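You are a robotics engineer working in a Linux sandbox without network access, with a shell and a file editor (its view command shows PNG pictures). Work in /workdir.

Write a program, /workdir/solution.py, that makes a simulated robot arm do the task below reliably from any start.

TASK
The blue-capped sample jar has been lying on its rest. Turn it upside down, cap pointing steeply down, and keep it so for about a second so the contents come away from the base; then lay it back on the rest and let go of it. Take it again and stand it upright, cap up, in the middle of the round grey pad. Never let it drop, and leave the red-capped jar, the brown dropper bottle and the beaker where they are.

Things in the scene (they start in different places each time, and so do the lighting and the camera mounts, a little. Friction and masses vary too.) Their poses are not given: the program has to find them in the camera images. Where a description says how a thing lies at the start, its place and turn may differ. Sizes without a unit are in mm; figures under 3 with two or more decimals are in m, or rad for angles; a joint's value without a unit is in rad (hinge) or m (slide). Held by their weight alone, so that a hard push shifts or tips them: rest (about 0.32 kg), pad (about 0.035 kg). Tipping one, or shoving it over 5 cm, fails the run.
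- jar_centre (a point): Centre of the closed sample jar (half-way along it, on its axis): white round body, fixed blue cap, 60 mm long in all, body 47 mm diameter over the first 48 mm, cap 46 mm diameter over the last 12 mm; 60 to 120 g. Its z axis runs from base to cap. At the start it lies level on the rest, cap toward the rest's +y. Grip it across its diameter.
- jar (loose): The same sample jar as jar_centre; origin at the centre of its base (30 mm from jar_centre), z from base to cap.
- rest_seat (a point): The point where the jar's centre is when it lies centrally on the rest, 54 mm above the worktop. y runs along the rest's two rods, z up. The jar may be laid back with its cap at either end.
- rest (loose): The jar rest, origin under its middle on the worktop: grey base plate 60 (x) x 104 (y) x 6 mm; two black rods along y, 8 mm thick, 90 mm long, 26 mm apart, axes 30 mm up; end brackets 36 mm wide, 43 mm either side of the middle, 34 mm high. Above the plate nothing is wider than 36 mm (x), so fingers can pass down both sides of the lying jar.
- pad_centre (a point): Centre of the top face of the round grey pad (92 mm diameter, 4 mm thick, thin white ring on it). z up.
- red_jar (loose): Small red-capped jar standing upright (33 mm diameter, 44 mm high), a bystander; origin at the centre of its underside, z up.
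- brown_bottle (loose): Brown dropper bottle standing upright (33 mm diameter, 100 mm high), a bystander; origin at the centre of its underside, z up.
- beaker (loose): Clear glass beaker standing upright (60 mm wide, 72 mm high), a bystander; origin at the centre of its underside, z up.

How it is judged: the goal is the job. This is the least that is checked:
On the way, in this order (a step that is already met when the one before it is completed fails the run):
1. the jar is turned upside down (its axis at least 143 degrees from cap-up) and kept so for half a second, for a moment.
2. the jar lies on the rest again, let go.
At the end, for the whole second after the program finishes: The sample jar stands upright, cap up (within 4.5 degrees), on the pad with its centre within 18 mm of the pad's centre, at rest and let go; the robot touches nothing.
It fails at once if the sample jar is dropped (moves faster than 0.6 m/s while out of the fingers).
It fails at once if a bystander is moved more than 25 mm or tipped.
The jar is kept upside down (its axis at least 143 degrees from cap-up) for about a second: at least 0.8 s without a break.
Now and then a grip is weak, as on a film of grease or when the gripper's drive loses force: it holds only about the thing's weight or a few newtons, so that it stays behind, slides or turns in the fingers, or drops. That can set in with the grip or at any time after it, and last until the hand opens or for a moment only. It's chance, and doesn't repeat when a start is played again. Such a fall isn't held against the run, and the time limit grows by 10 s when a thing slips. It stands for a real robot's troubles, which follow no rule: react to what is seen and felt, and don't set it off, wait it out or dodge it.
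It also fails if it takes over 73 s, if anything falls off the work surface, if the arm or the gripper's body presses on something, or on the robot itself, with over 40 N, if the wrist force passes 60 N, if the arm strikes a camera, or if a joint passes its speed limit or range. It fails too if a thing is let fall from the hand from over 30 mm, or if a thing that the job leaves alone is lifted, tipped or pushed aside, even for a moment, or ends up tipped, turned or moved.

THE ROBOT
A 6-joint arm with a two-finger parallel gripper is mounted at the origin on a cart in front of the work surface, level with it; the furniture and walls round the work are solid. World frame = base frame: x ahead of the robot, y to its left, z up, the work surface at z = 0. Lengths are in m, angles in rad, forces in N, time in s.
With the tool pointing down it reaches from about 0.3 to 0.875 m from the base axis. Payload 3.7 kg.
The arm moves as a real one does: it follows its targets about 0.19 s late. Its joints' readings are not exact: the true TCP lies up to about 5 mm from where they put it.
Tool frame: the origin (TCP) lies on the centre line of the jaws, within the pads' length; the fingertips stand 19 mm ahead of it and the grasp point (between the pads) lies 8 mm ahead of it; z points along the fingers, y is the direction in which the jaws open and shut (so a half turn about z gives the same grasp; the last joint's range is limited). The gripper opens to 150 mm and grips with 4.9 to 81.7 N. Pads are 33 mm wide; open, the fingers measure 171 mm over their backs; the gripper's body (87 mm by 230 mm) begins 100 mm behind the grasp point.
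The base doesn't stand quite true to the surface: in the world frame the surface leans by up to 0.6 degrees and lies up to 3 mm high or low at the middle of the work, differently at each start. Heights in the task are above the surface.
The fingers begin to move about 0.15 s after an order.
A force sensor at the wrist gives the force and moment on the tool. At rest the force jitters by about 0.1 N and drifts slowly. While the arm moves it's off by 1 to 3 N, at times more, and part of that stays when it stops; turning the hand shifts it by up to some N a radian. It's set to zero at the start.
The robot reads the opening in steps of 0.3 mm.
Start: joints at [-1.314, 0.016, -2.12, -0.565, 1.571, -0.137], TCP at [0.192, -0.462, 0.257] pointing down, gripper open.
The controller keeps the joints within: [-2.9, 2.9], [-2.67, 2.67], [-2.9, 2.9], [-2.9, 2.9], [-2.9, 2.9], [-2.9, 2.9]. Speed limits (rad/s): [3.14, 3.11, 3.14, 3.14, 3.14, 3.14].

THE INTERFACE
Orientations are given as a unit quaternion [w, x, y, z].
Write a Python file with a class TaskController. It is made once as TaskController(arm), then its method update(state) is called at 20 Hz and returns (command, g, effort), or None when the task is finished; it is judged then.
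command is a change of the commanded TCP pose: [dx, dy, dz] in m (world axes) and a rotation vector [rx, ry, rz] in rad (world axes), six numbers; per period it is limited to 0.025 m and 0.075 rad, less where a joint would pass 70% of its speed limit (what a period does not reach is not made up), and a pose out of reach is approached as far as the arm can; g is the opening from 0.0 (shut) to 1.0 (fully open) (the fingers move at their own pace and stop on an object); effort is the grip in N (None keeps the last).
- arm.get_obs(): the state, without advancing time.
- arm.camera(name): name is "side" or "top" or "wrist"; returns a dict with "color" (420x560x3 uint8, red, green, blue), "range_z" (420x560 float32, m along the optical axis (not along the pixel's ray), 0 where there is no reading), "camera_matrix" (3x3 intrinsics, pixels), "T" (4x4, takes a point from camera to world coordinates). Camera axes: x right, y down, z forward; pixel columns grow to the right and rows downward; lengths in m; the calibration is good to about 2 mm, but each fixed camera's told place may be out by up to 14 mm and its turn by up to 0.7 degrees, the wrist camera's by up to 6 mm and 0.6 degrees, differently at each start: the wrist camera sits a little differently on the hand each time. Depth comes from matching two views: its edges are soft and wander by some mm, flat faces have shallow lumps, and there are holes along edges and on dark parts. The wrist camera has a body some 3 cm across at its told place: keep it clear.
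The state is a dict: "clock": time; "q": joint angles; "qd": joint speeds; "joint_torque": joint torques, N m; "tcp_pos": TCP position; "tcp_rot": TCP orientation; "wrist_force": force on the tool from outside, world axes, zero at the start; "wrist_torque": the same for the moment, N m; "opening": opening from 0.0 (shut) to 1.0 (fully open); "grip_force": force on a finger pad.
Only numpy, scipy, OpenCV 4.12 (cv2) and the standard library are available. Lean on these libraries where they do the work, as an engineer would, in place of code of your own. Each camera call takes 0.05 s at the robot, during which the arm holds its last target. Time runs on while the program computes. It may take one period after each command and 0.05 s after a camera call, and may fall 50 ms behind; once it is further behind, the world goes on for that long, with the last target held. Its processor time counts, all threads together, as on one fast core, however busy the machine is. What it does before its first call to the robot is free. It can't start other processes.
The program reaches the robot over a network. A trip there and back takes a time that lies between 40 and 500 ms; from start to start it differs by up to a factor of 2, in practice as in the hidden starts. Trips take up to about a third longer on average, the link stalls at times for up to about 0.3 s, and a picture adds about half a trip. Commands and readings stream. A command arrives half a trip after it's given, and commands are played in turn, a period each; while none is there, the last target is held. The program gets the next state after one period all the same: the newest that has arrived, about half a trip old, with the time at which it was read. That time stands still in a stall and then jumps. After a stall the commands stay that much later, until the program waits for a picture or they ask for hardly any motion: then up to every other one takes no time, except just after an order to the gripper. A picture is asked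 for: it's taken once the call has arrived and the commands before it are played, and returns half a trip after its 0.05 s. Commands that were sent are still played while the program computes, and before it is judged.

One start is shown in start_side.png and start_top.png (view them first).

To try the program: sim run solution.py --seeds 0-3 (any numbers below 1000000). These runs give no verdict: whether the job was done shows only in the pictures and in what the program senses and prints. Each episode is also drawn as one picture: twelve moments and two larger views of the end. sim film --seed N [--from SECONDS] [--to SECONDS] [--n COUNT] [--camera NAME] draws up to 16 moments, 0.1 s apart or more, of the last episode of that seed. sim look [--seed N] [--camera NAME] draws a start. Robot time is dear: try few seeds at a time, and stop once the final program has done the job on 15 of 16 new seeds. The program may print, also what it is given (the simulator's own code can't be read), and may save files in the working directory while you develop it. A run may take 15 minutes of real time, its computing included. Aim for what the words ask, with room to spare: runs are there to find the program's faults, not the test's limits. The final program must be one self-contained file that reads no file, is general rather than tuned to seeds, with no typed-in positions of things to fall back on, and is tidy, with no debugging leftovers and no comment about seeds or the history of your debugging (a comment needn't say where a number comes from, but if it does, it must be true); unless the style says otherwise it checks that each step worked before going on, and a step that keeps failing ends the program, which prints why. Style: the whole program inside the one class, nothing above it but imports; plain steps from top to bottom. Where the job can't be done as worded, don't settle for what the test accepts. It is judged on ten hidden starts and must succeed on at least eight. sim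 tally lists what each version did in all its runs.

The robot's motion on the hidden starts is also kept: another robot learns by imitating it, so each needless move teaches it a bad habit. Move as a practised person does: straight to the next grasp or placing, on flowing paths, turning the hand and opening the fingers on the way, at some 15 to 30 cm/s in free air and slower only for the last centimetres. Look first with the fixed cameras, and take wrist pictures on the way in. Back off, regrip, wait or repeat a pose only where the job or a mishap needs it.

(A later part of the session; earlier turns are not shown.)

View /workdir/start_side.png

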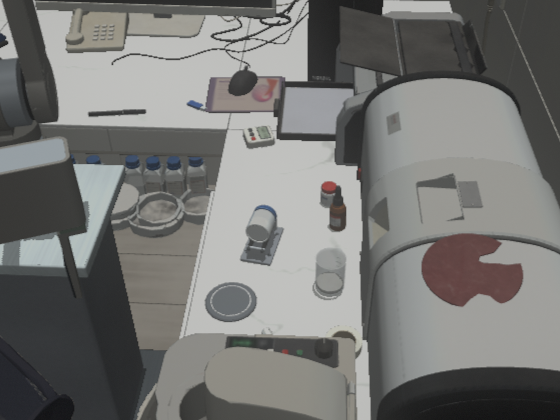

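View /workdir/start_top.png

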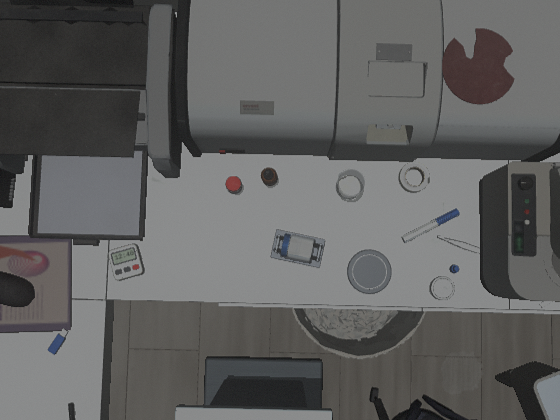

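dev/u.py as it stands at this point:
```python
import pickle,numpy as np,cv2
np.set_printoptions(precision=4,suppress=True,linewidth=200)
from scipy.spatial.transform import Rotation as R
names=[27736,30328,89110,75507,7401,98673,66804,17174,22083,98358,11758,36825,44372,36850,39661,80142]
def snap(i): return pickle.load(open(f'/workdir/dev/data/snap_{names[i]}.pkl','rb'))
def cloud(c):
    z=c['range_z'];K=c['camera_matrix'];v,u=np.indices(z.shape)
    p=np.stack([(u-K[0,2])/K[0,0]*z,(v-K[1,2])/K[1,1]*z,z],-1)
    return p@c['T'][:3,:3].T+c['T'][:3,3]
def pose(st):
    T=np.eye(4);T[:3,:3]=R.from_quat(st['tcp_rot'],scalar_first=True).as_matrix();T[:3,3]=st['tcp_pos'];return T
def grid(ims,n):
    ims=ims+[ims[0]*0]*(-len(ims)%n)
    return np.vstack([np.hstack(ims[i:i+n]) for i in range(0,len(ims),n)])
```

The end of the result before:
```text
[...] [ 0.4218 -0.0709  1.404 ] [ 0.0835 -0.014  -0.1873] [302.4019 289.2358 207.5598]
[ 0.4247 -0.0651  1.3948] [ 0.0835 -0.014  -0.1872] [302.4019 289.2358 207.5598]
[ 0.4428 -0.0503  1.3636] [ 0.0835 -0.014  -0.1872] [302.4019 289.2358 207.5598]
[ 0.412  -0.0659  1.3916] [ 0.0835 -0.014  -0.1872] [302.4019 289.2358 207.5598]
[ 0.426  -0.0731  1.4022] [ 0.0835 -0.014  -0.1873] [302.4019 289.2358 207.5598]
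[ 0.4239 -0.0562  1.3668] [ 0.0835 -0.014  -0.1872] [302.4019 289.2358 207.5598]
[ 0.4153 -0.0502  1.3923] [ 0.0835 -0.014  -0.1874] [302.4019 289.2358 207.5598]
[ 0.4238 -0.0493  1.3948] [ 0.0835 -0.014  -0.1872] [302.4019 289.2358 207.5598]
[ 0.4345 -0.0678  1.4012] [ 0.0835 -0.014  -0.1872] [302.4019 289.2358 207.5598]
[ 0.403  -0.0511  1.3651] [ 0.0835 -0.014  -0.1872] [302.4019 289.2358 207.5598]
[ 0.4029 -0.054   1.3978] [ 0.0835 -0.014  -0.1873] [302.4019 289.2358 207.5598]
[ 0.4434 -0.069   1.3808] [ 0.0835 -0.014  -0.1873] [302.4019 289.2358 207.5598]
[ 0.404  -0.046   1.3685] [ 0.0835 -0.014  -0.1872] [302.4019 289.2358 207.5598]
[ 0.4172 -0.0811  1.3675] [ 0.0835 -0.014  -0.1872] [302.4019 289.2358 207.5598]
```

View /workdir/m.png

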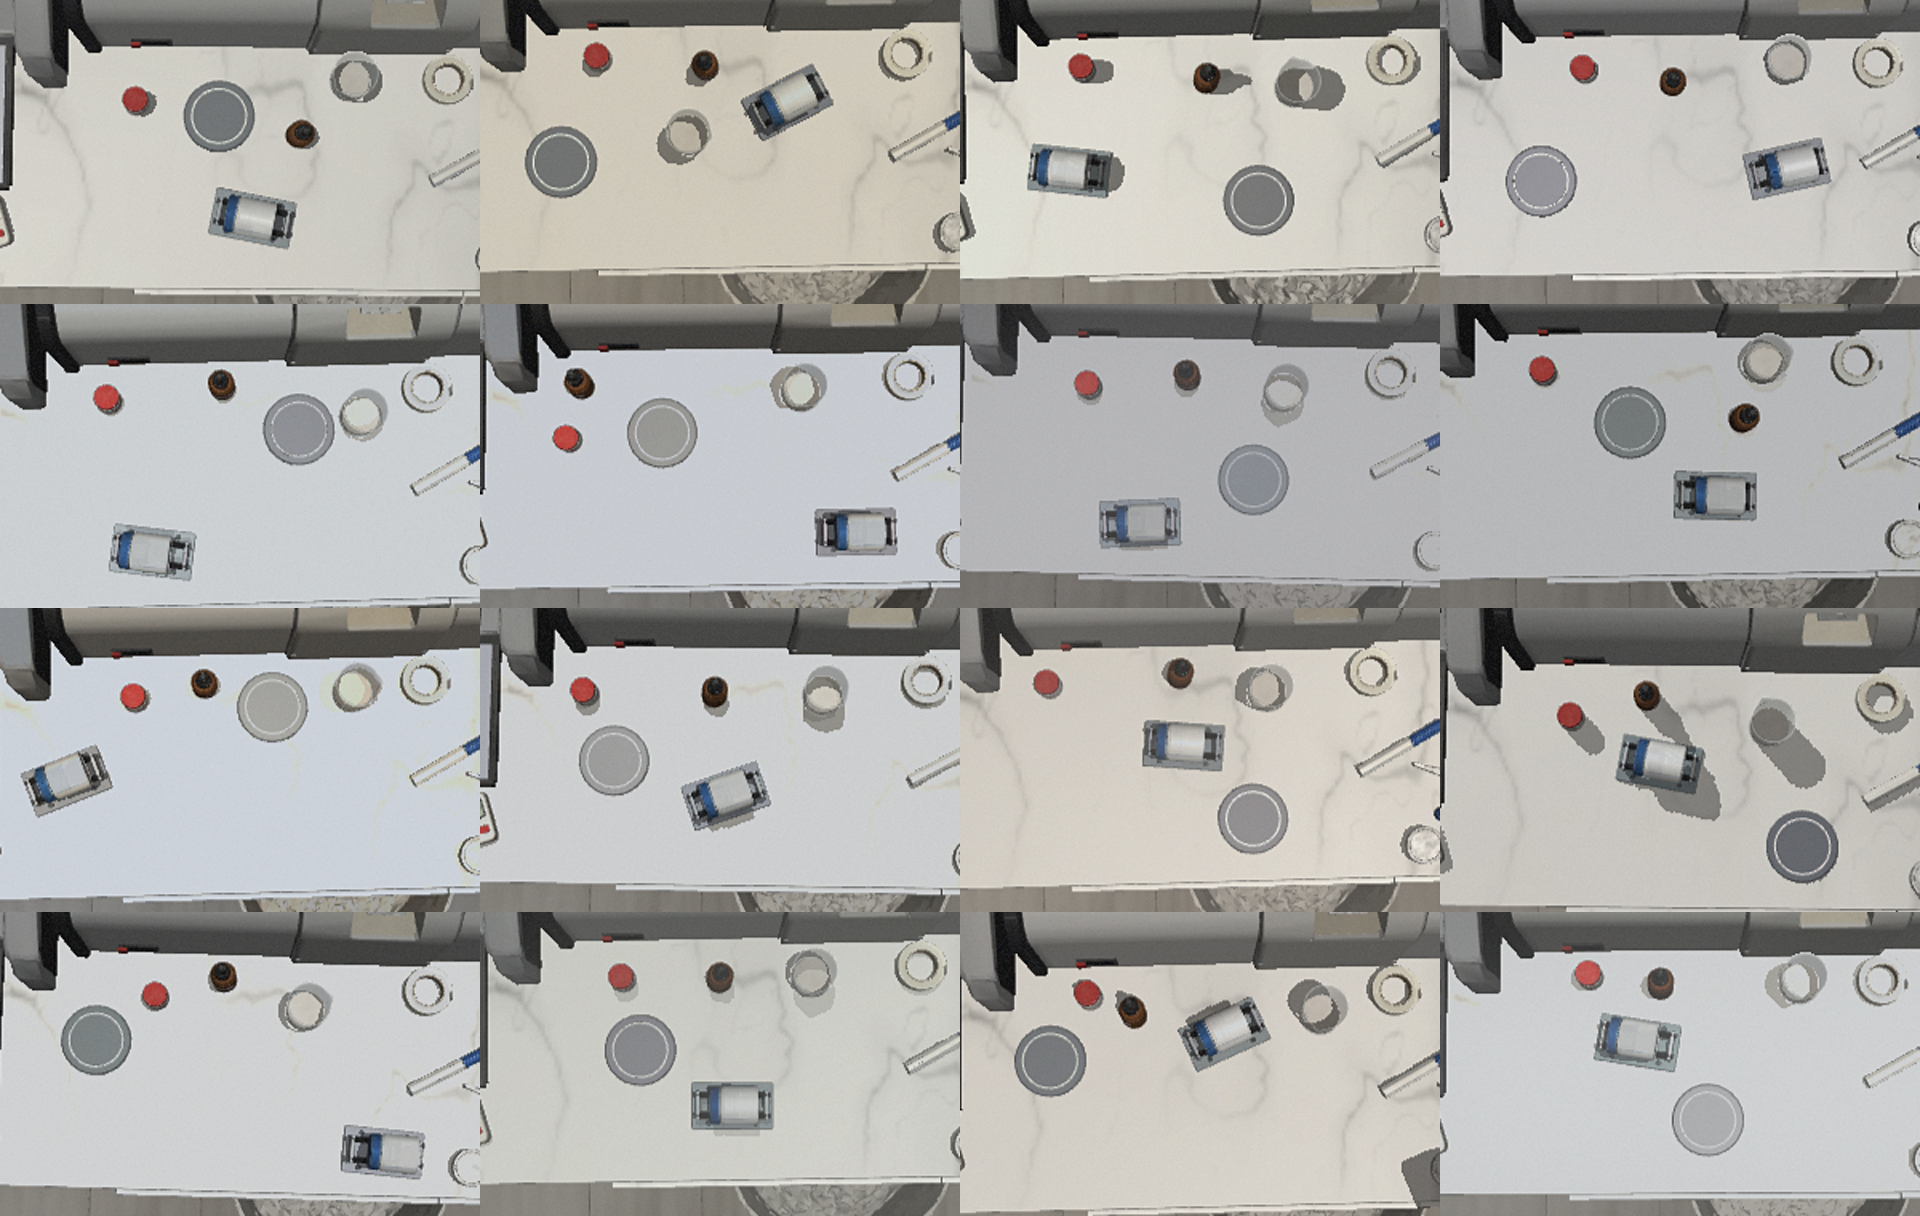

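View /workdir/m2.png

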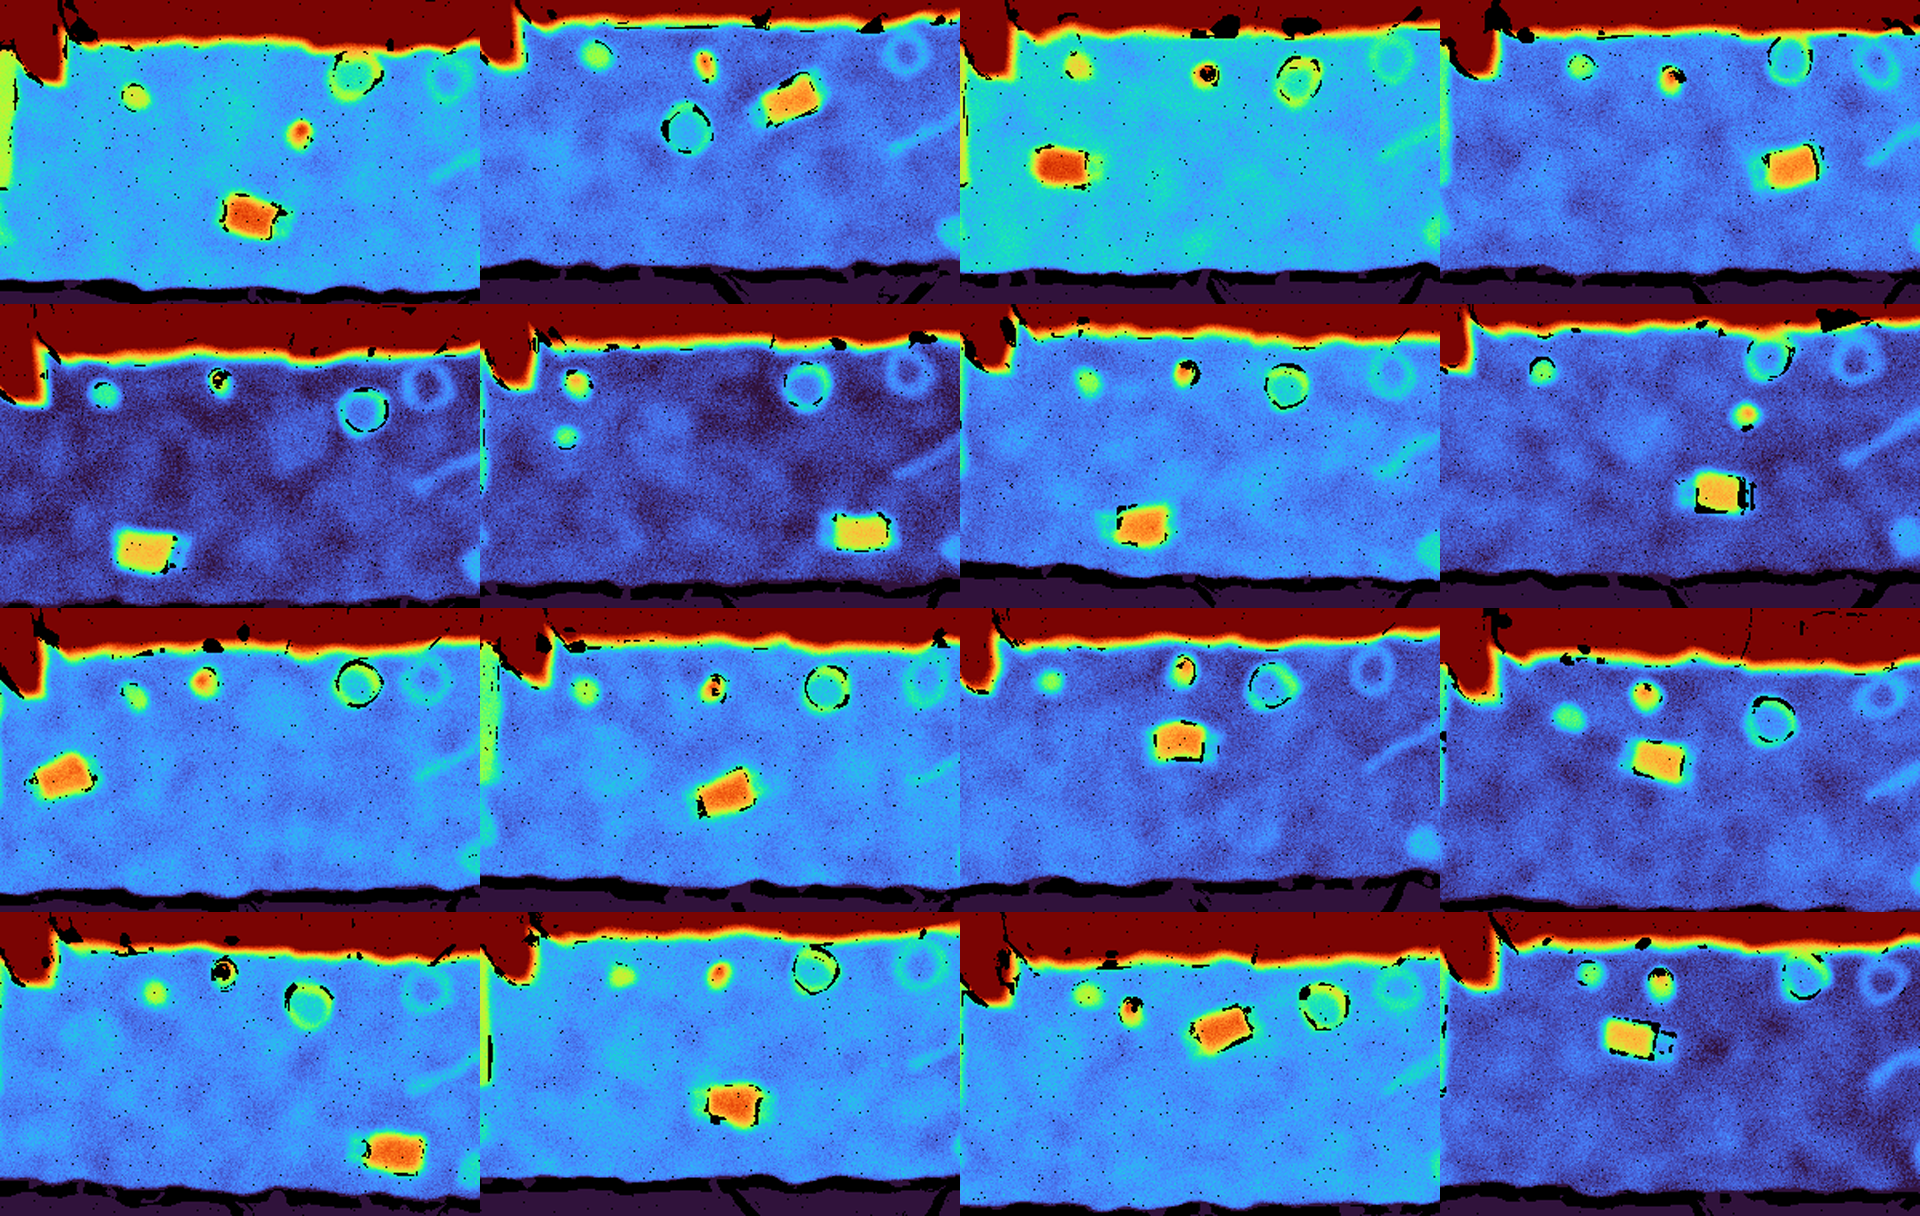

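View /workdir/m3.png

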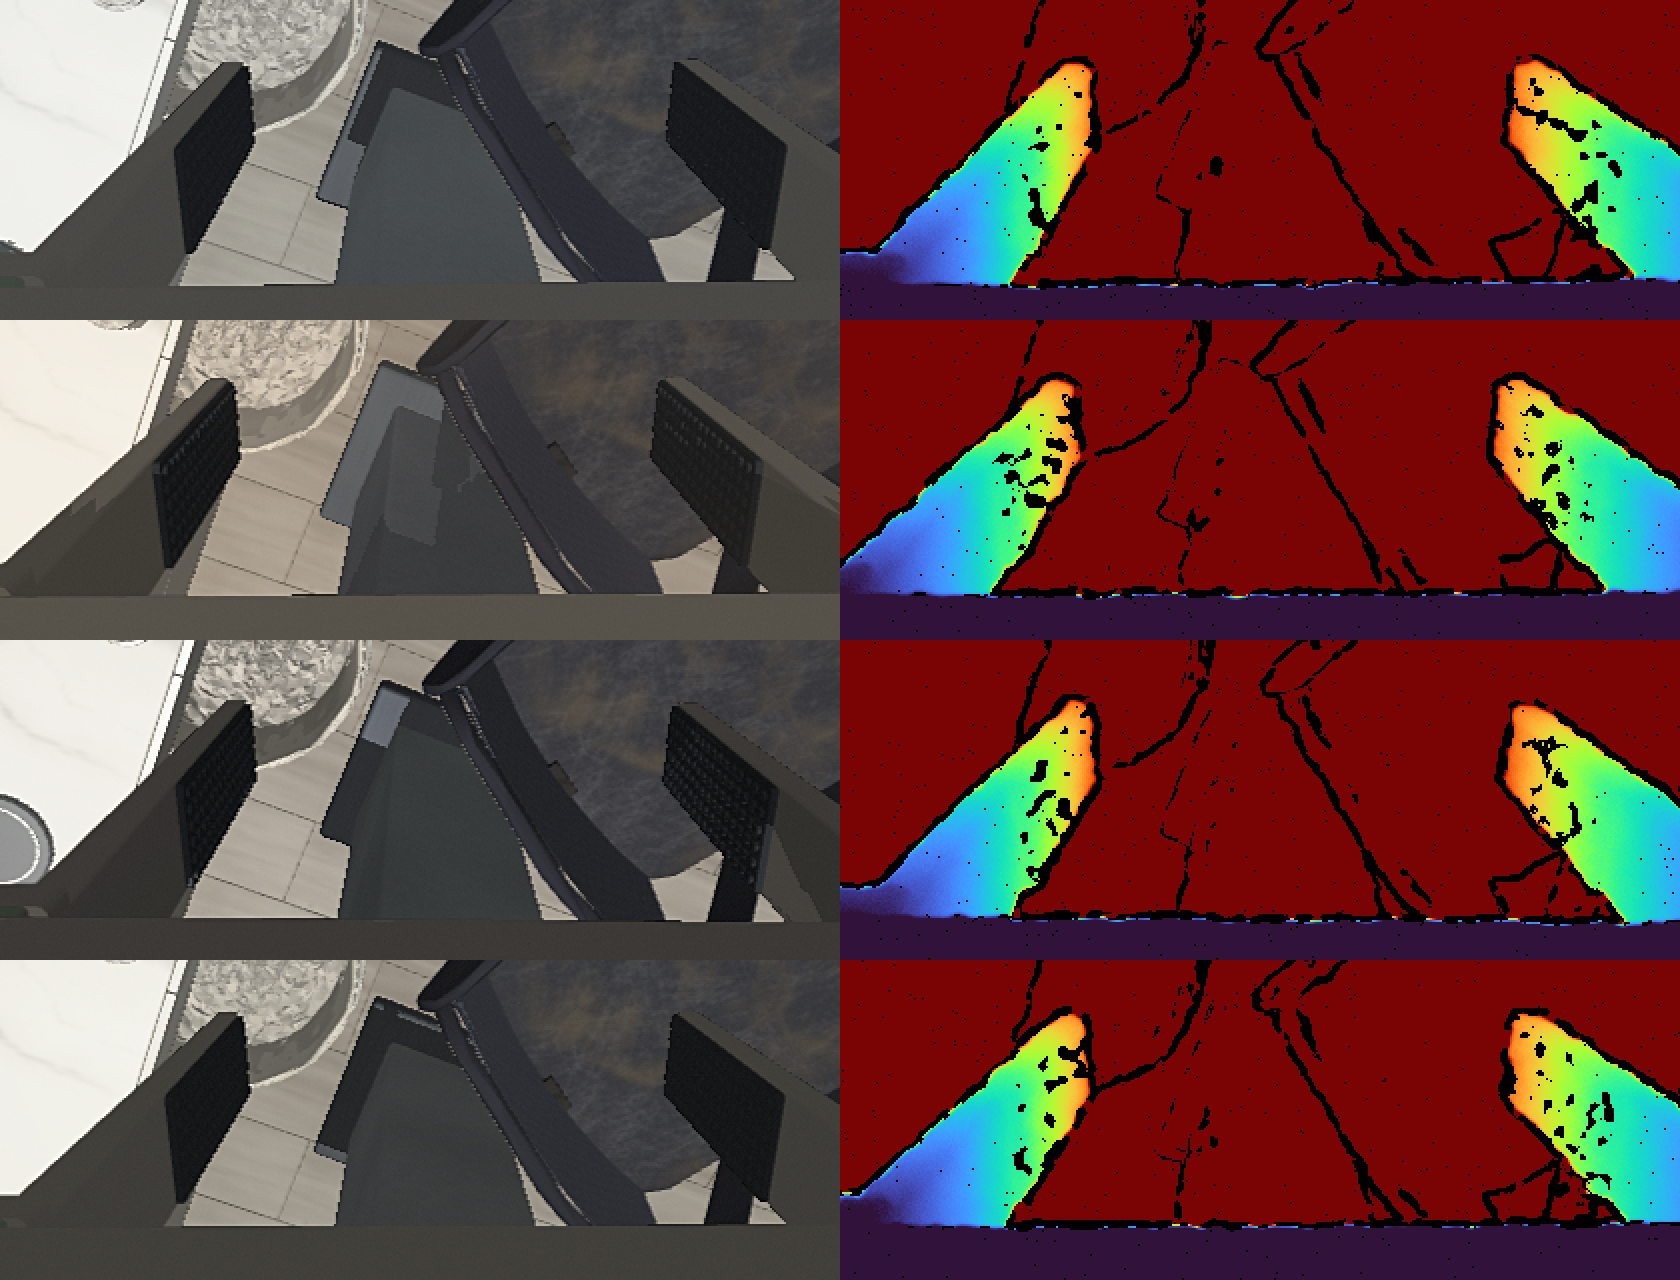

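```bash
cd /workdir; cat > dev/c.py <<'E'
from u import *
ims=[]
for i in range(16):
    d=snap(i);c=dict(d['wrist']);c['T']=np.linalg.inv(pose(d['st']))@c['T'];P=cloud(c)
    m=(c['range_z']>0)&(c['range_z']<.26)
    m=cv2.erode(m.astype('uint8'),np.ones((3,3)))>0
    p=P[m]*1000
    f=p[(p[:,2]>-60)&(p[:,2]<5)&(abs(p[:,0])<9)]
    L,Rr=np.median(f[f[:,1]<0,1]),np.median(f[f[:,1]>0,1])
    b=p[(p[:,2]<-85)&(p[:,0]>30)&(p[:,2]>-150)]
    f=p[(p[:,2]>-40)&(p[:,2]<0)]
    print(i,'y %.1f gap %.1f'%((L+Rr)/2,Rr-L),'body x %.1f'%np.median(b[:,0]),'ztop %.1f'%np.percentile(b[:,2],99),'finger x',np.percentile(f[:,0],[5,90]),'tip %.1f'%np.percentile(p[p[:,2]>-40,2],98))
    if i<3:
        im=np.full((700,1300,3),255,'uint8')
        for q in p:
            cv2.circle(im,(int(400+q[1]*3.5),int(560+q[2]*3.5)),0,(0,0,0));cv2.circle(im,(int(1000+q[0]*3.5),int(560+q[2]*3.5)),0,(0,0,200) if q[1]>0 else (200,0,0))
        for z in range(-150,30,25): cv2.line(im,(0,int(560+z*3.5)),(1300,int(560+z*3.5)),(0,200,0))
        for z in range(-100,110,25): cv2.line(im,(int(400+z*3.5),0),(int(400+z*3.5),700),(0,200,0))
        for z in range(-50,70,25): cv2.line(im,(int(1000+z*3.5),0),(int(1000+z*3.5),700),(0,200,0))
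        ims.append(im)
d=pickle.load(open('/workdir/dev/data/probe.pkl','rb'))
im=np.full((700,1300,3),255,'uint8')
for n,col in (('top',(0,0,255)),('side',(255,0,0)),('wrist2',(0,0,0))):
    P=cloud(d[n])[d[n]['range_z']>0];P=P[(P[:,1]<.18)&(P[:,1]>-.1)]
    for q in P[::2]: cv2.circle(im,(int((q[0]-.3)*2000),int(650-q[2]*2000)),0,col)
for x in np.arange(.3,.95,.05): cv2.line(im,(int((x-.3)*2000),0),(int((x-.3)*2000),700),(0,200,0))
for z in np.arange(0,.35,.05): cv2.line(im,(0,int(650-z*2000)),(1300,int(650-z*2000)),(0,200,0))
cv2.imwrite('/workdir/m.png',np.vstack(ims[:1]+[im]))
cv2.imwrite('/workdir/m2.png',np.hstack([d['side2']['color'],d['top2']['color'],d['side']['color']])[...,::-1])
E
python3 dev/c.py
```

View /workdir/m.png

```text
numpy/_core/fromnumeric.py:3860: RuntimeWarning: Mean of empty slice.
  return _methods._mean(a, axis=axis, dtype=dtype,
numpy/_core/_methods.py:144: RuntimeWarning: invalid value encountered in scalar divide
  ret = ret.dtype.type(ret / rcount)
Traceback (most recent call last):
  File "/workdir/dev/c.py", line 12, in <module>
    print(i,'y %.1f gap %.1f'%((L+Rr)/2,Rr-L),'body x %.1f'%np.median(b[:,0]),'ztop %.1f'%np.percentile(b[:,2],99),'finger x',np.percentile(f[:,0],[5,90]),'tip %.1f'%np.percentile(p[p[:,2]>-40,2],98))
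                                                                                          ~~~~~~~~~~~~~^^^^^^^^^^^
IndexError: index -1 is out of bounds for axis 0 with size 0
```

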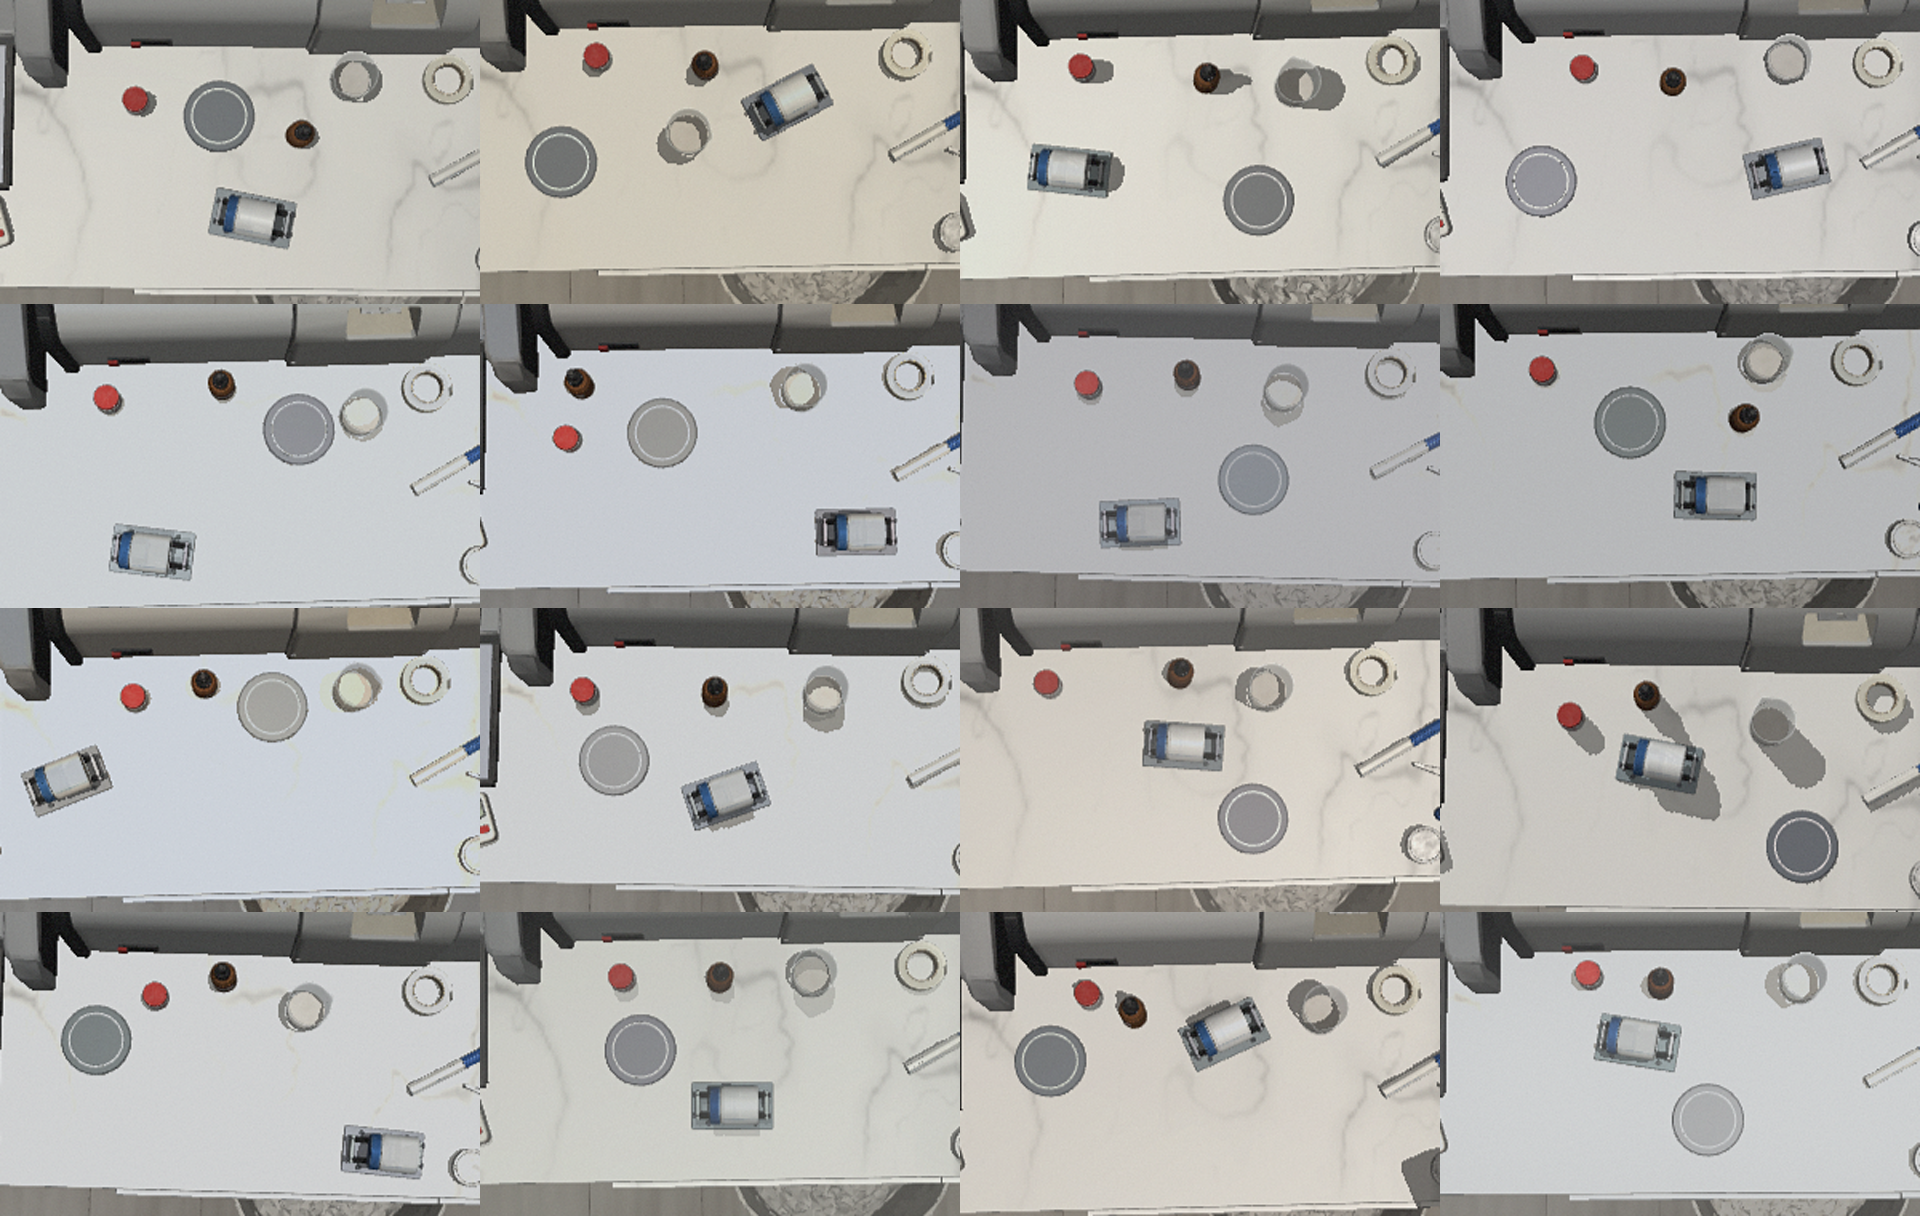

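```bash
cd /workdir; sed -i "s/b=p\[(p\[:,2\]<-85)&(p\[:,0\]>30)&(p\[:,2\]>-150)\]/b=p[(p[:,2]<-85)\&(abs(p[:,1])<50)]/; s/560+/600+/g" dev/c.py; python3 dev/c.py
```

View /workdir/m.png

```text
0 y 2.0 gap 152.3 body x 23.6 ztop -112.6 finger x [-13.4493  13.0577] tip 93.6
1 y -4.3 gap 151.7 body x 25.0 ztop -112.5 finger x [-12.6606  14.3951] tip 95.5
2 y 1.0 gap 152.8 body x 22.2 ztop -110.5 finger x [-14.3702  11.914 ] tip 94.7
3 y 0.2 gap 151.3 body x 27.6 ztop -114.1 finger x [-10.1016  17.0874] tip 93.9
4 y 0.4 gap 151.9 body x 28.6 ztop -107.6 finger x [-9.2476 18.0156] tip 94.3
5 y 1.5 gap 151.3 body x 31.3 ztop -109.8 finger x [-5.1274 20.9969] tip 92.5
6 y 2.0 gap 151.9 body x 26.8 ztop -115.6 finger x [-10.9503  16.1497] tip 93.5
7 y -1.6 gap 150.6 body x 27.5 ztop -113.0 finger x [-8.7577 16.6331] tip 94.5
8 y -2.1 gap 150.6 body x 25.8 ztop -113.2 finger x [-11.5494  15.3843] tip 94.5
9 y 2.9 gap 152.1 body x 26.4 ztop -112.7 finger x [-9.963  16.5305] tip 93.4
10 y -3.9 gap 151.8 body x 23.7 ztop -108.6 finger x [-12.123  13.445] tip 94.6
11 y 1.7 gap 152.2 body x 22.5 ztop -109.6 finger x [-14.4654  12.0935] tip 95.2
12 y -0.5 gap 151.6 body x 28.9 ztop -115.2 finger x [-9.1685 18.4014] tip 92.9
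13 y 3.2 gap 150.2 body x 26.8 ztop -114.8 finger x [-9.6688 17.1847] tip 93.6
14 y 1.7 gap 152.6 body x 23.8 ztop -111.8 finger x [-13.6092  13.5931] tip 94.5
15 y -5.4 gap 150.9 body x 28.5 ztop -115.3 finger x [-9.134 17.04 ] tip 94.8
```

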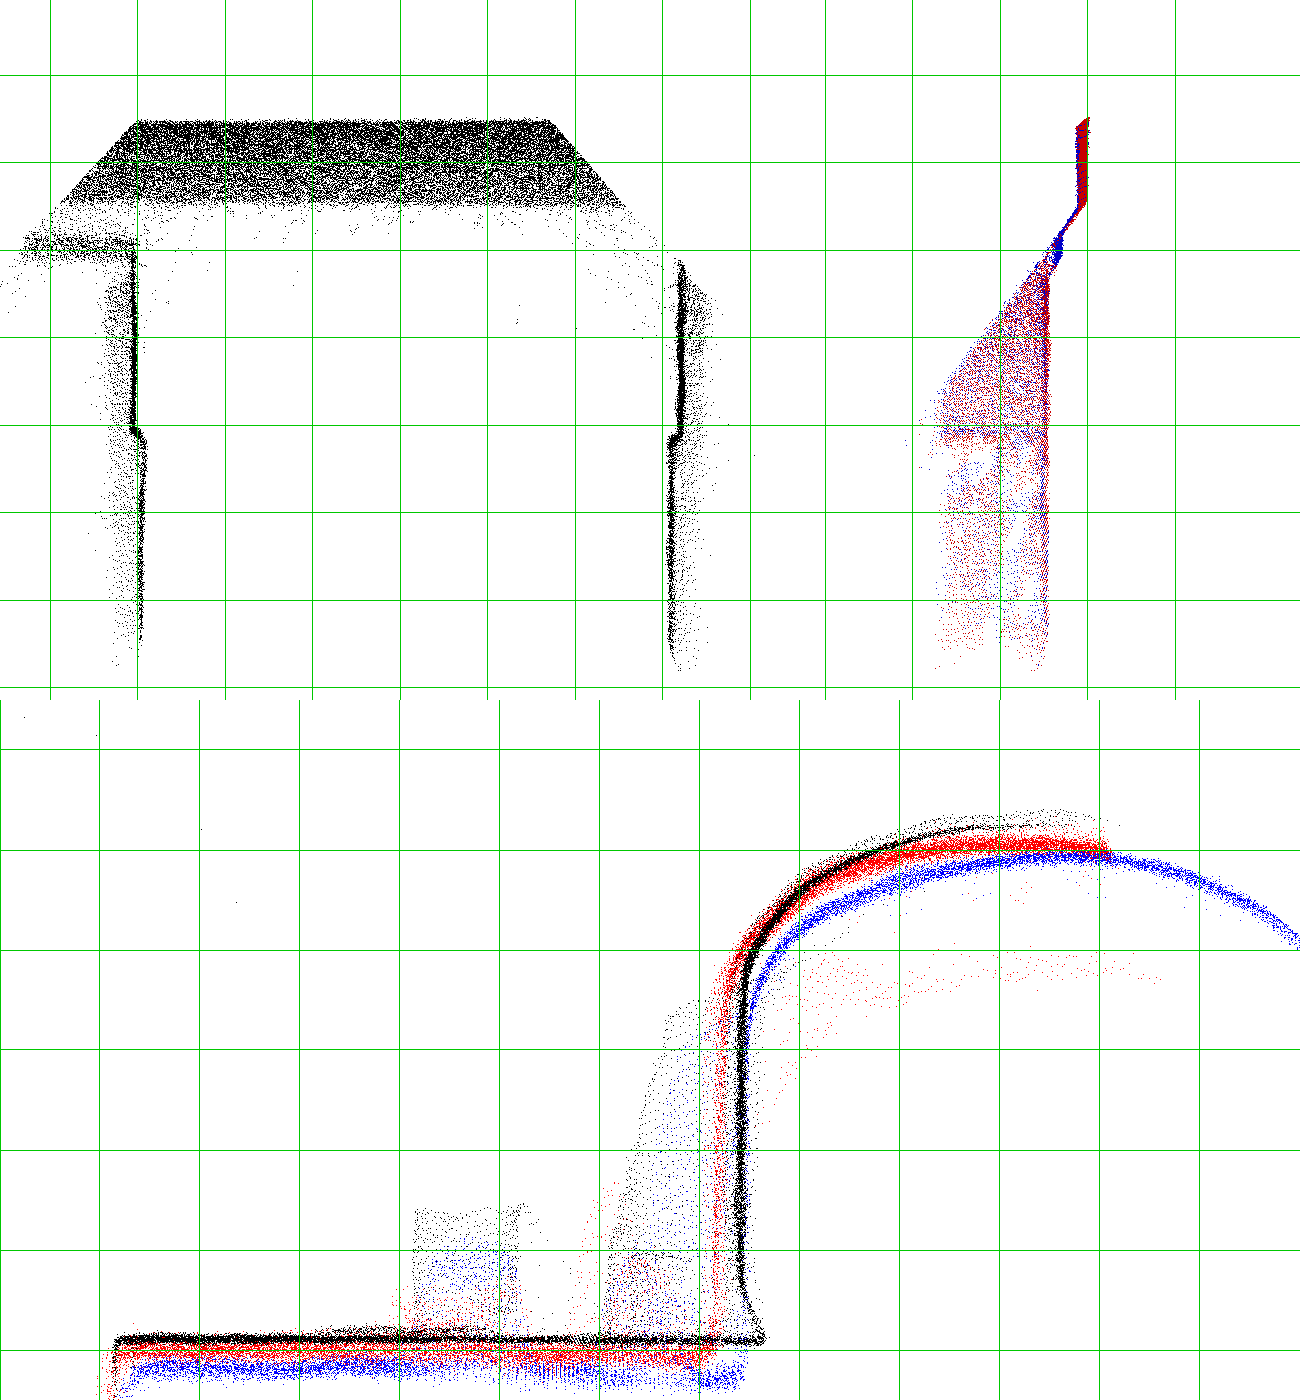

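```bash
cd /workdir; cat > dev/d.py <<'E'
from u import *
from scipy import ndimage as ni
for i in range(16):
    d=snap(i);c=d['top'];P=cloud(c);ok=c['range_z']>0
    m=ok&(abs(P[...,0]-.5)<.12)&(abs(P[...,1])<.3);z0=np.median(P[m][:,2]);H=P[...,2]-z0
    col=c['color'].astype(float);r,g,b=col.transpose(2,0,1)
    w=np.median(col[m],0);n=col/w;r,g,b=n.transpose(2,0,1)
    s='%2d z0 %5.1f w %s '%(i,z0*1e3,w)
    reg=(abs(P[...,0]-.5)<.16)&(abs(P[...,1]+.03)<.3)&ok
    for name,k in (('blue',(b>1.35*r)&(b>1.15*g)&(H>.03)),('red',(r>1.8*g)&(r>.5)),('brown',(r>1.25*g)&(r<.5)&(g>1.1*b))):
        l,N=ni.label(k&reg);a=np.bincount(l.ravel())[1:];k=l==a.argmax()+1
        s+=' | %s %s %s %s'%(name,np.sort(a)[::-1][:2],np.round(np.median(P[k],0)-[0,0,z0],3),np.round(np.median(n[k],0),2))
    print(s)
cv2.imwrite('/workdir/m.png',grid([cv2.resize(cv2.convertScaleAbs(snap(i)['top']['color'][130:300,160:400,::-1],alpha=1.4),None,fx=4,fy=4,interpolation=cv2.INTER_NEAREST) for i in (6,11,15,8)],2))
E
python3 dev/d.py
```

View /workdir/m.png

```text
 0 z0  10.1 w [147. 145. 140.]  | blue [122   2] [ 0.465 -0.043  0.061] [0.23 0.37 0.56] | red [168  20] [0.607 0.076 0.04 ] [0.74 0.3  0.29] | brown [119  12] [ 0.557 -0.123  0.043] [0.35 0.23 0.16]
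 1 z0   0.1 w [147. 143. 132.]  | blue [141   2] [ 0.549 -0.125  0.058] [0.22 0.36 0.55] | red [176  22] [0.621 0.09  0.039] [0.73 0.29 0.29] | brown [102  13] [ 0.6   -0.045  0.044] [0.29 0.2  0.14]
 2 z0  14.7 w [155. 152. 146.]  | blue [121   1] [0.513 0.13  0.064] [0.23 0.37 0.55] | red [163  23] [0.64  0.083 0.04 ] [0.71 0.28 0.27] | brown [98 13] [ 0.612 -0.069  0.038] [0.34 0.22 0.15]
 3 z0  -0.7 w [148. 146. 143.]  | blue [131   2] [ 0.488 -0.191  0.063] [0.22 0.35 0.53] | red [161  21] [0.626 0.05  0.039] [0.76 0.3  0.29] | brown [105   1] [ 0.599 -0.062  0.042] [0.32 0.22 0.14]
 4 z0 -10.8 w [145. 148. 150.]  | blue [135   1] [0.425 0.072 0.064] [0.26 0.42 0.61] | red [175  24] [0.617 0.091 0.035] [0.92 0.34 0.31] | brown [94  4] [ 0.623 -0.054  0.032] [0.35 0.23 0.15]
 5 z0  -9.4 w [142. 145. 149.]  | blue [130   1] [ 0.426 -0.219  0.059] [0.26 0.41 0.57] | red [167  23] [0.556 0.125 0.035] [0.95 0.34 0.31] | brown [107   5] [0.616 0.101 0.045] [0.34 0.21 0.13]
 6 z0   2.8 w [129. 129. 131.]  | blue [78] [0.418 0.014 0.061] [0.38 0.49 0.67] | red [155  22] [0.605 0.067 0.035] [0.93 0.44 0.42] | brown [1 1] [ 0.628 -0.048  0.039] [0.44 0.33 0.29]
 7 z0  -6.9 w [130. 131. 132.]  | blue [87  1] [ 0.473 -0.117  0.065] [0.25 0.39 0.58] | red [139  23] [0.623 0.078 0.041] [0.85 0.31 0.3 ] | brown [98 16] [ 0.561 -0.165  0.035] [0.3  0.19 0.12]
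 8 z0   4.0 w [145. 149. 155.]  | blue [105   1] [0.505 0.162 0.056] [0.27 0.42 0.57] | red [170  25] [0.616 0.05  0.031] [0.95 0.34 0.3 ] | brown [115   2] [ 0.623 -0.04   0.045] [0.34 0.21 0.14]
 9 z0   4.1 w [146. 147. 148.]  | blue [117   1] [ 0.482 -0.033  0.066] [0.25 0.39 0.57] | red [162  23] [0.625 0.129 0.035] [0.86 0.32 0.3 ] | brown [104  13] [ 0.614 -0.036  0.037] [0.27 0.18 0.11]
10 z0  -2.1 w [151. 147. 140.]  | blue [114] [ 0.541 -0.037  0.065] [0.34 0.44 0.59] | red [155  19] [0.624 0.109 0.033] [0.74 0.37 0.37] | brown [42  5] [ 0.623 -0.067  0.049] [0.44 0.33 0.27]
11 z0  -5.6 w [142. 140. 136.]  | blue [116   4] [ 0.533 -0.016  0.059] [0.25 0.4  0.6 ] | red [168  23] [0.585 0.075 0.036] [0.74 0.29 0.28] | brown [108   5] [ 0.601 -0.023  0.052] [0.28 0.19 0.13]
12 z0   4.1 w [148. 149. 149.]  | blue [141   1] [ 0.419 -0.235  0.064] [0.24 0.37 0.54] | red [167  22] [0.612 0.044 0.038] [0.84 0.32 0.3 ] | brown [76  1] [ 0.632 -0.047  0.033] [0.33 0.22 0.14]
13 z0   6.5 w [145. 145. 141.]  | blue [87  1] [ 0.474 -0.046  0.067] [0.35 0.45 0.61] | red [164  20] [0.635 0.07  0.038] [0.78 0.38 0.37] | brown [4 2] [ 0.636 -0.068  0.035] [0.48 0.37 0.29]
14 z0   6.7 w [150. 146. 140.]  | blue [141   1] [ 0.565 -0.062  0.064] [0.24 0.37 0.56] | red [173  22] [0.629 0.085 0.036] [0.72 0.28 0.28] | brown [131   1] [0.596 0.024 0.038] [0.34 0.23 0.16]
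15 z0  -7.5 w [147. 148. 149.]  | blue [107] [0.559 0.026 0.065] [0.4  0.51 0.67] | red [157  21] [0.639 0.059 0.039] [0.93 0.43 0.4 ] | brown [1 1] [ 0.637 -0.021  0.031] [0.41 0.32 0.29]
```

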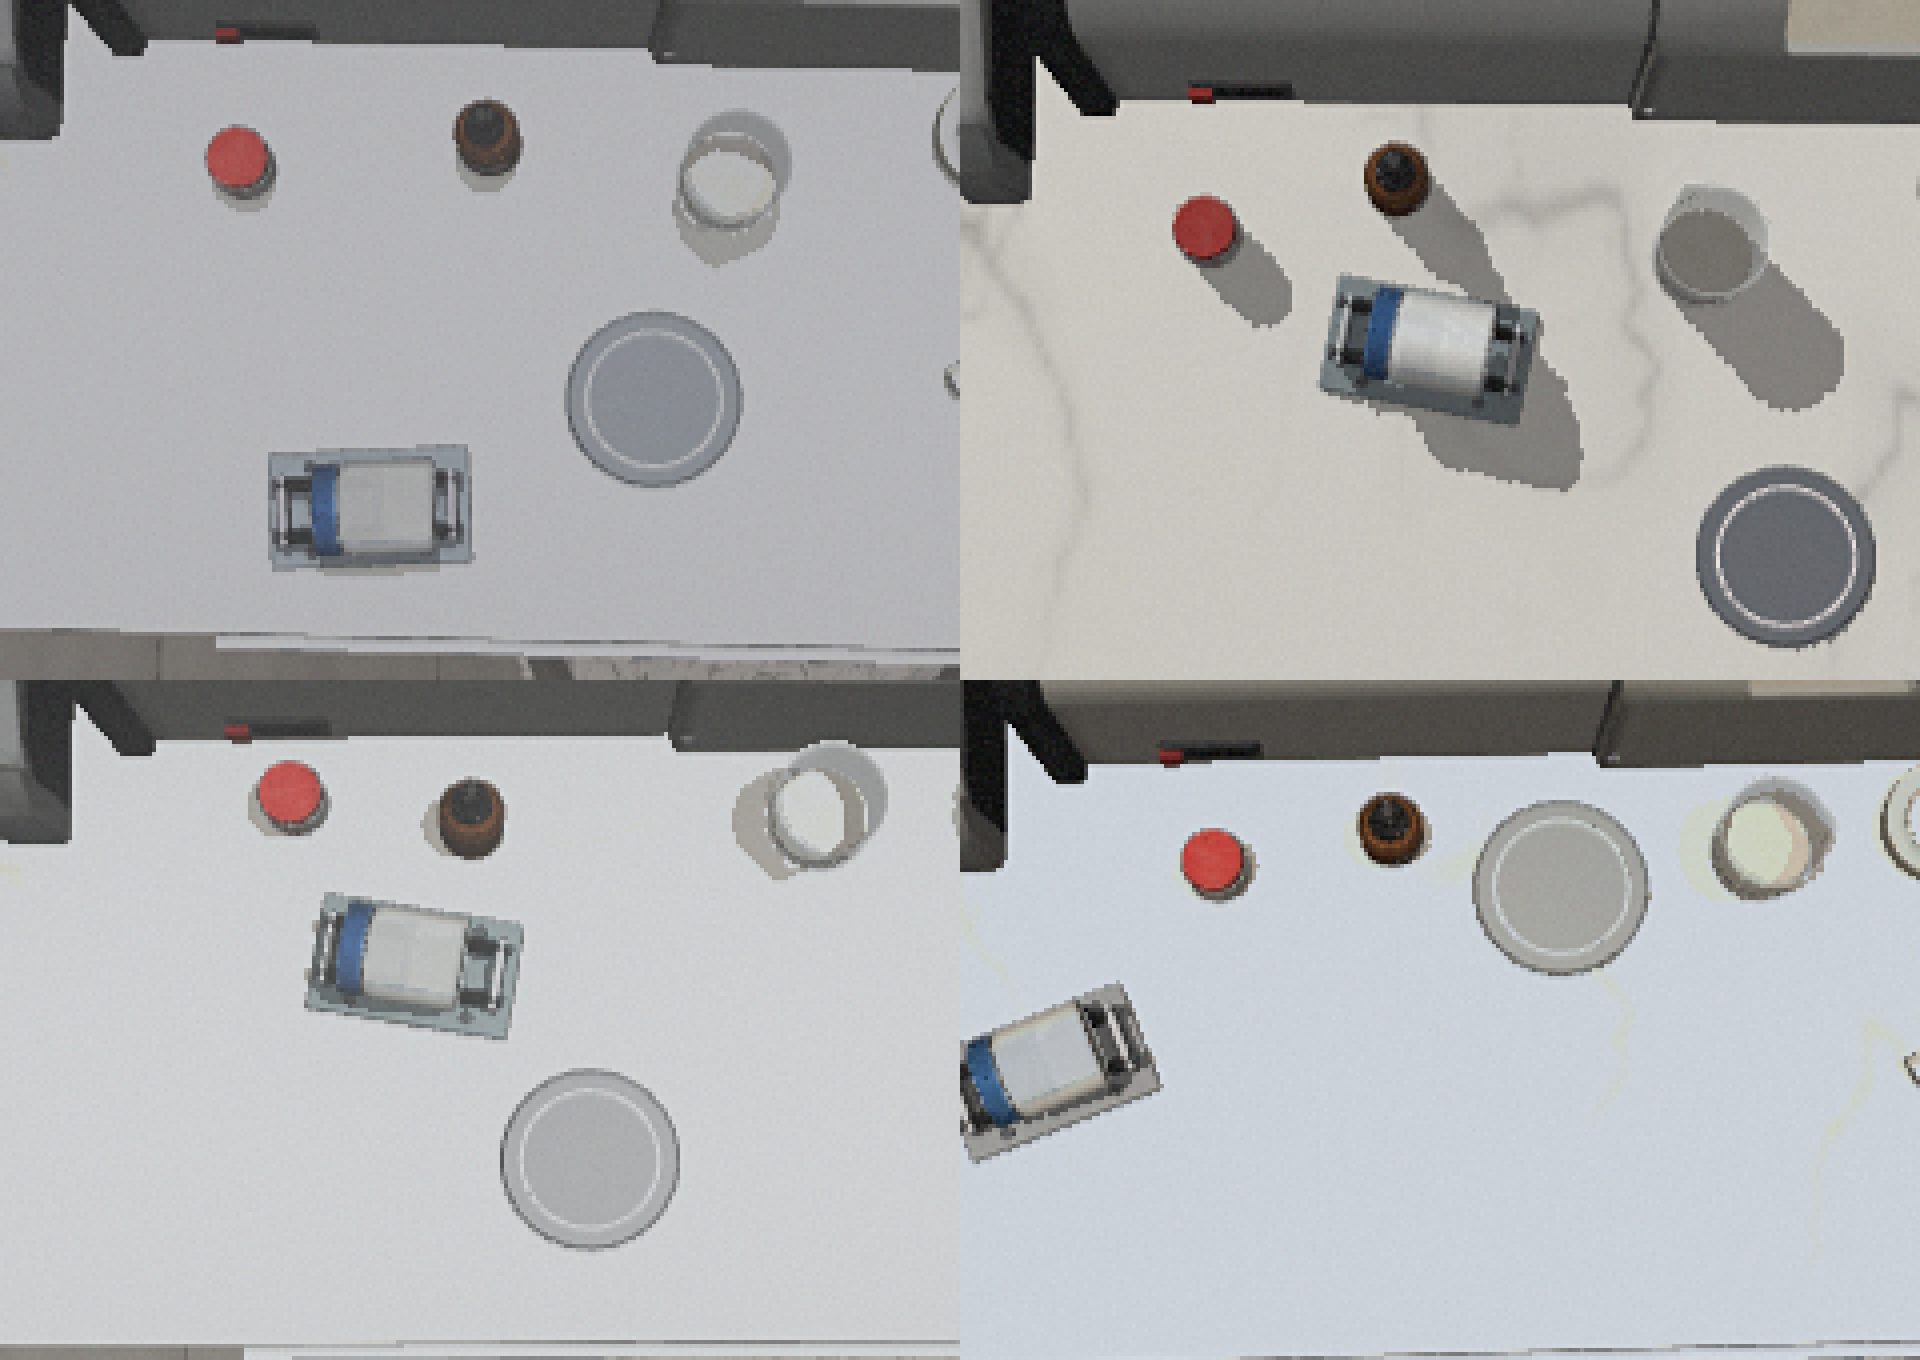

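```bash
cd /workdir; cat > solution.py <<'E'
import cv2
import numpy as np
from scipy import ndimage
from scipy.optimize import least_squares
from scipy.spatial.transform import Rotation


class TaskController:
    """Turns the sample jar over, lays it back on its rest, regrips it and stands it on the pad.

    The hand grips the lying jar aslant, so that tilting it to the other side stands the jar on
    end: leaning over the base it turns the cap down, leaning over the cap it turns the cap up.
    Poses are 4x4 matrices. A jar pose has its origin at the jar's centre and z toward the cap;
    a "hold" is the jar's pose in the tool frame. Units are m, rad, N and s.
    """

    PERIOD = 0.05
    UP = np.array([0.0, 0.0, 1.0])

    # Things
    JAR_RADIUS, JAR_HALF, CAP_FROM = 0.0235, 0.030, 0.018
    SEAT_HEIGHT = 0.054
    PAD_RADIUS, PAD_RING, PAD_HEIGHT = 0.046, 0.036, 0.004

    # Arm: shoulder height, sideways offset, upper arm, forearm, wrist link, wrist to TCP
    SHOULDER, OFFSET, UPPER, FORE, LINK, HAND = 0.27463, 0.06821, 0.41561, 0.32682, 0.2126, 0.25776
    JOINT_LOW = np.array([-2.7, -2.4, -2.8, -2.0, 0.25, -2.8])
    JOINT_HIGH = np.array([2.7, 2.4, -0.3, 2.0, 2.8, 2.8])

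    # Gripper
    STROKE, OPEN_WIDTH, GRIP = 0.150, 0.075, 25.0

    # Motion
    FAST, SLOW, TURN_RATE, JOINT_RATE = 0.27, 0.08, 1.25, 1.7
    STAND_OFF = 0.05

    # Map of the obstacles round the work
    CELL = 0.005
    MAP_CORNER, MAP_SHAPE = (0.25, -0.62, 0.0), (130, 230, 70)

    def __init__(self, arm):
        self.arm = arm
        self.state = None
        self.target = None          # commanded TCP pose
        self.width = self.STROKE    # commanded opening
        self.hold = None            # None while the hand is empty
        self.jar = None             # pose of the jar while it is not held
        self.registered = False     # whether the map has been aligned with a wrist picture
        self.body_points = np.vstack([
            self.box_points((-0.0435, -0.115, -0.180), (0.0435, 0.115, -0.092), 0.018),
            self.box_points((0.066, -0.032, -0.205), (0.101, 0.004, -0.170), 0.018)])
        self.finger_points = np.vstack([
            self.box_points((-0.0165, 0.0, -0.003), (0.0165, 0.0105, 0.019), 0.011),
            self.box_points((-0.0165, 0.0, -0.092), (0.0165, 0.0105, -0.015), 0.017)])
        self.script = self.job()

    def update(self, state):
        self.state = state
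        return next(self.script, None)

    # ------------------------------------------------------------------ the job

    def job(self):
        self.target = self.tcp_pose()
        try:
            self.calibrate_wrist_camera()
            self.survey()
            yield from self.attempt("turning the jar upside down", self.turn_over)
            yield from self.attempt("laying the jar on the rest", self.lay_on_rest)
            yield from self.attempt("standing the jar on the pad", self.stand_on_pad)
            print("Done: the jar stands on the pad.")
        except RuntimeError as why:
            print(f"Stopped: {why}.")

    def attempt(self, name, step, tries=4):
        """Runs a step; after a mishap, finds out where the jar is and runs it again."""
        for tries_left in reversed(range(tries)):
            try:
                yield from step()
                return
            except RuntimeError as why:
                if not tries_left:
                    raise RuntimeError(f"{name} keeps failing: {why}") from why
                print(f"Mishap at {self.state['clock']:.1f} s while {name}: {why}.")
            yield from self.recover()

    def turn_over(self):
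        yield from self.take_for([self.upside_down_poses(), self.seat_poses()])
        pose = self.pose_for(self.upside_down_poses())
        yield from self.travel([(pose, self.FAST)])
        yield from self.pause(0.1)
        self.measure_hold(self.look("wrist"))
        if (self.target @ self.hold)[2, 2] > -np.cos(np.radians(25)):
            raise RuntimeError("the jar has turned in the fingers")
        yield from self.pause(0.5)

    def lay_on_rest(self):
        if self.hold is None:
            if self.lies_on_rest():
                return
            yield from self.take([self.seat_poses()])
        yield from self.put_down(self.seat_poses)
        self.jar = self.fit_jar(self.look("wrist"), self.jar)
        if not self.lies_on_rest():
            raise RuntimeError("the jar does not lie properly on the rest")

    def stand_on_pad(self):
        yield from self.take_for([self.pad_poses()])
        yield from self.put_down(self.pad_poses, self.refine_pad)
        yield from self.follow(self.trace([(self.raised(self.target, 0.075), 0.15)]))
        self.jar = self.fit_jar(self.look("wrist"), self.jar)
        off_centre = np.linalg.norm(self.jar[:2, 3] - self.pad[:2])
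        if self.jar[2, 2] < np.cos(np.radians(10)) or off_centre > 0.012:
            raise RuntimeError("the jar does not stand in the middle of the pad")

    # ------------------------------------------------------------------ handling

    def take_for(self, goals):
        """Gets the jar into a hold that serves the goals, by way of the rest if need be."""
        if self.hold is not None:
            if np.isfinite(self.best_poses(self.hold[None], goals[0], self.joints(self.target))[2][0]):
                return
            yield from self.lay_on_rest()
        elif not self.lies_on_rest() and self.plan_grasp(goals) is None:
            yield from self.lay_on_rest()
        yield from self.take(goals)

    def take(self, goals):
        """Grips the jar, with a wrist picture on the way in unless it was just seen from close by."""
        self.width = self.OPEN_WIDTH
        plan = self.plan_grasp(goals)
        if plan and not self.seen_close:
            yield from self.travel([(self.viewpoint(plan[0]), self.FAST)])
            view = self.look("wrist")
            if self.registered:
                self.jar = self.fit_jar(view, self.jar)
            else:
                self.register(view)
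            plan = self.plan_grasp(goals_now(goals))
        if plan is None:
            raise RuntimeError("there is no room to grip the jar")
E
echo
```

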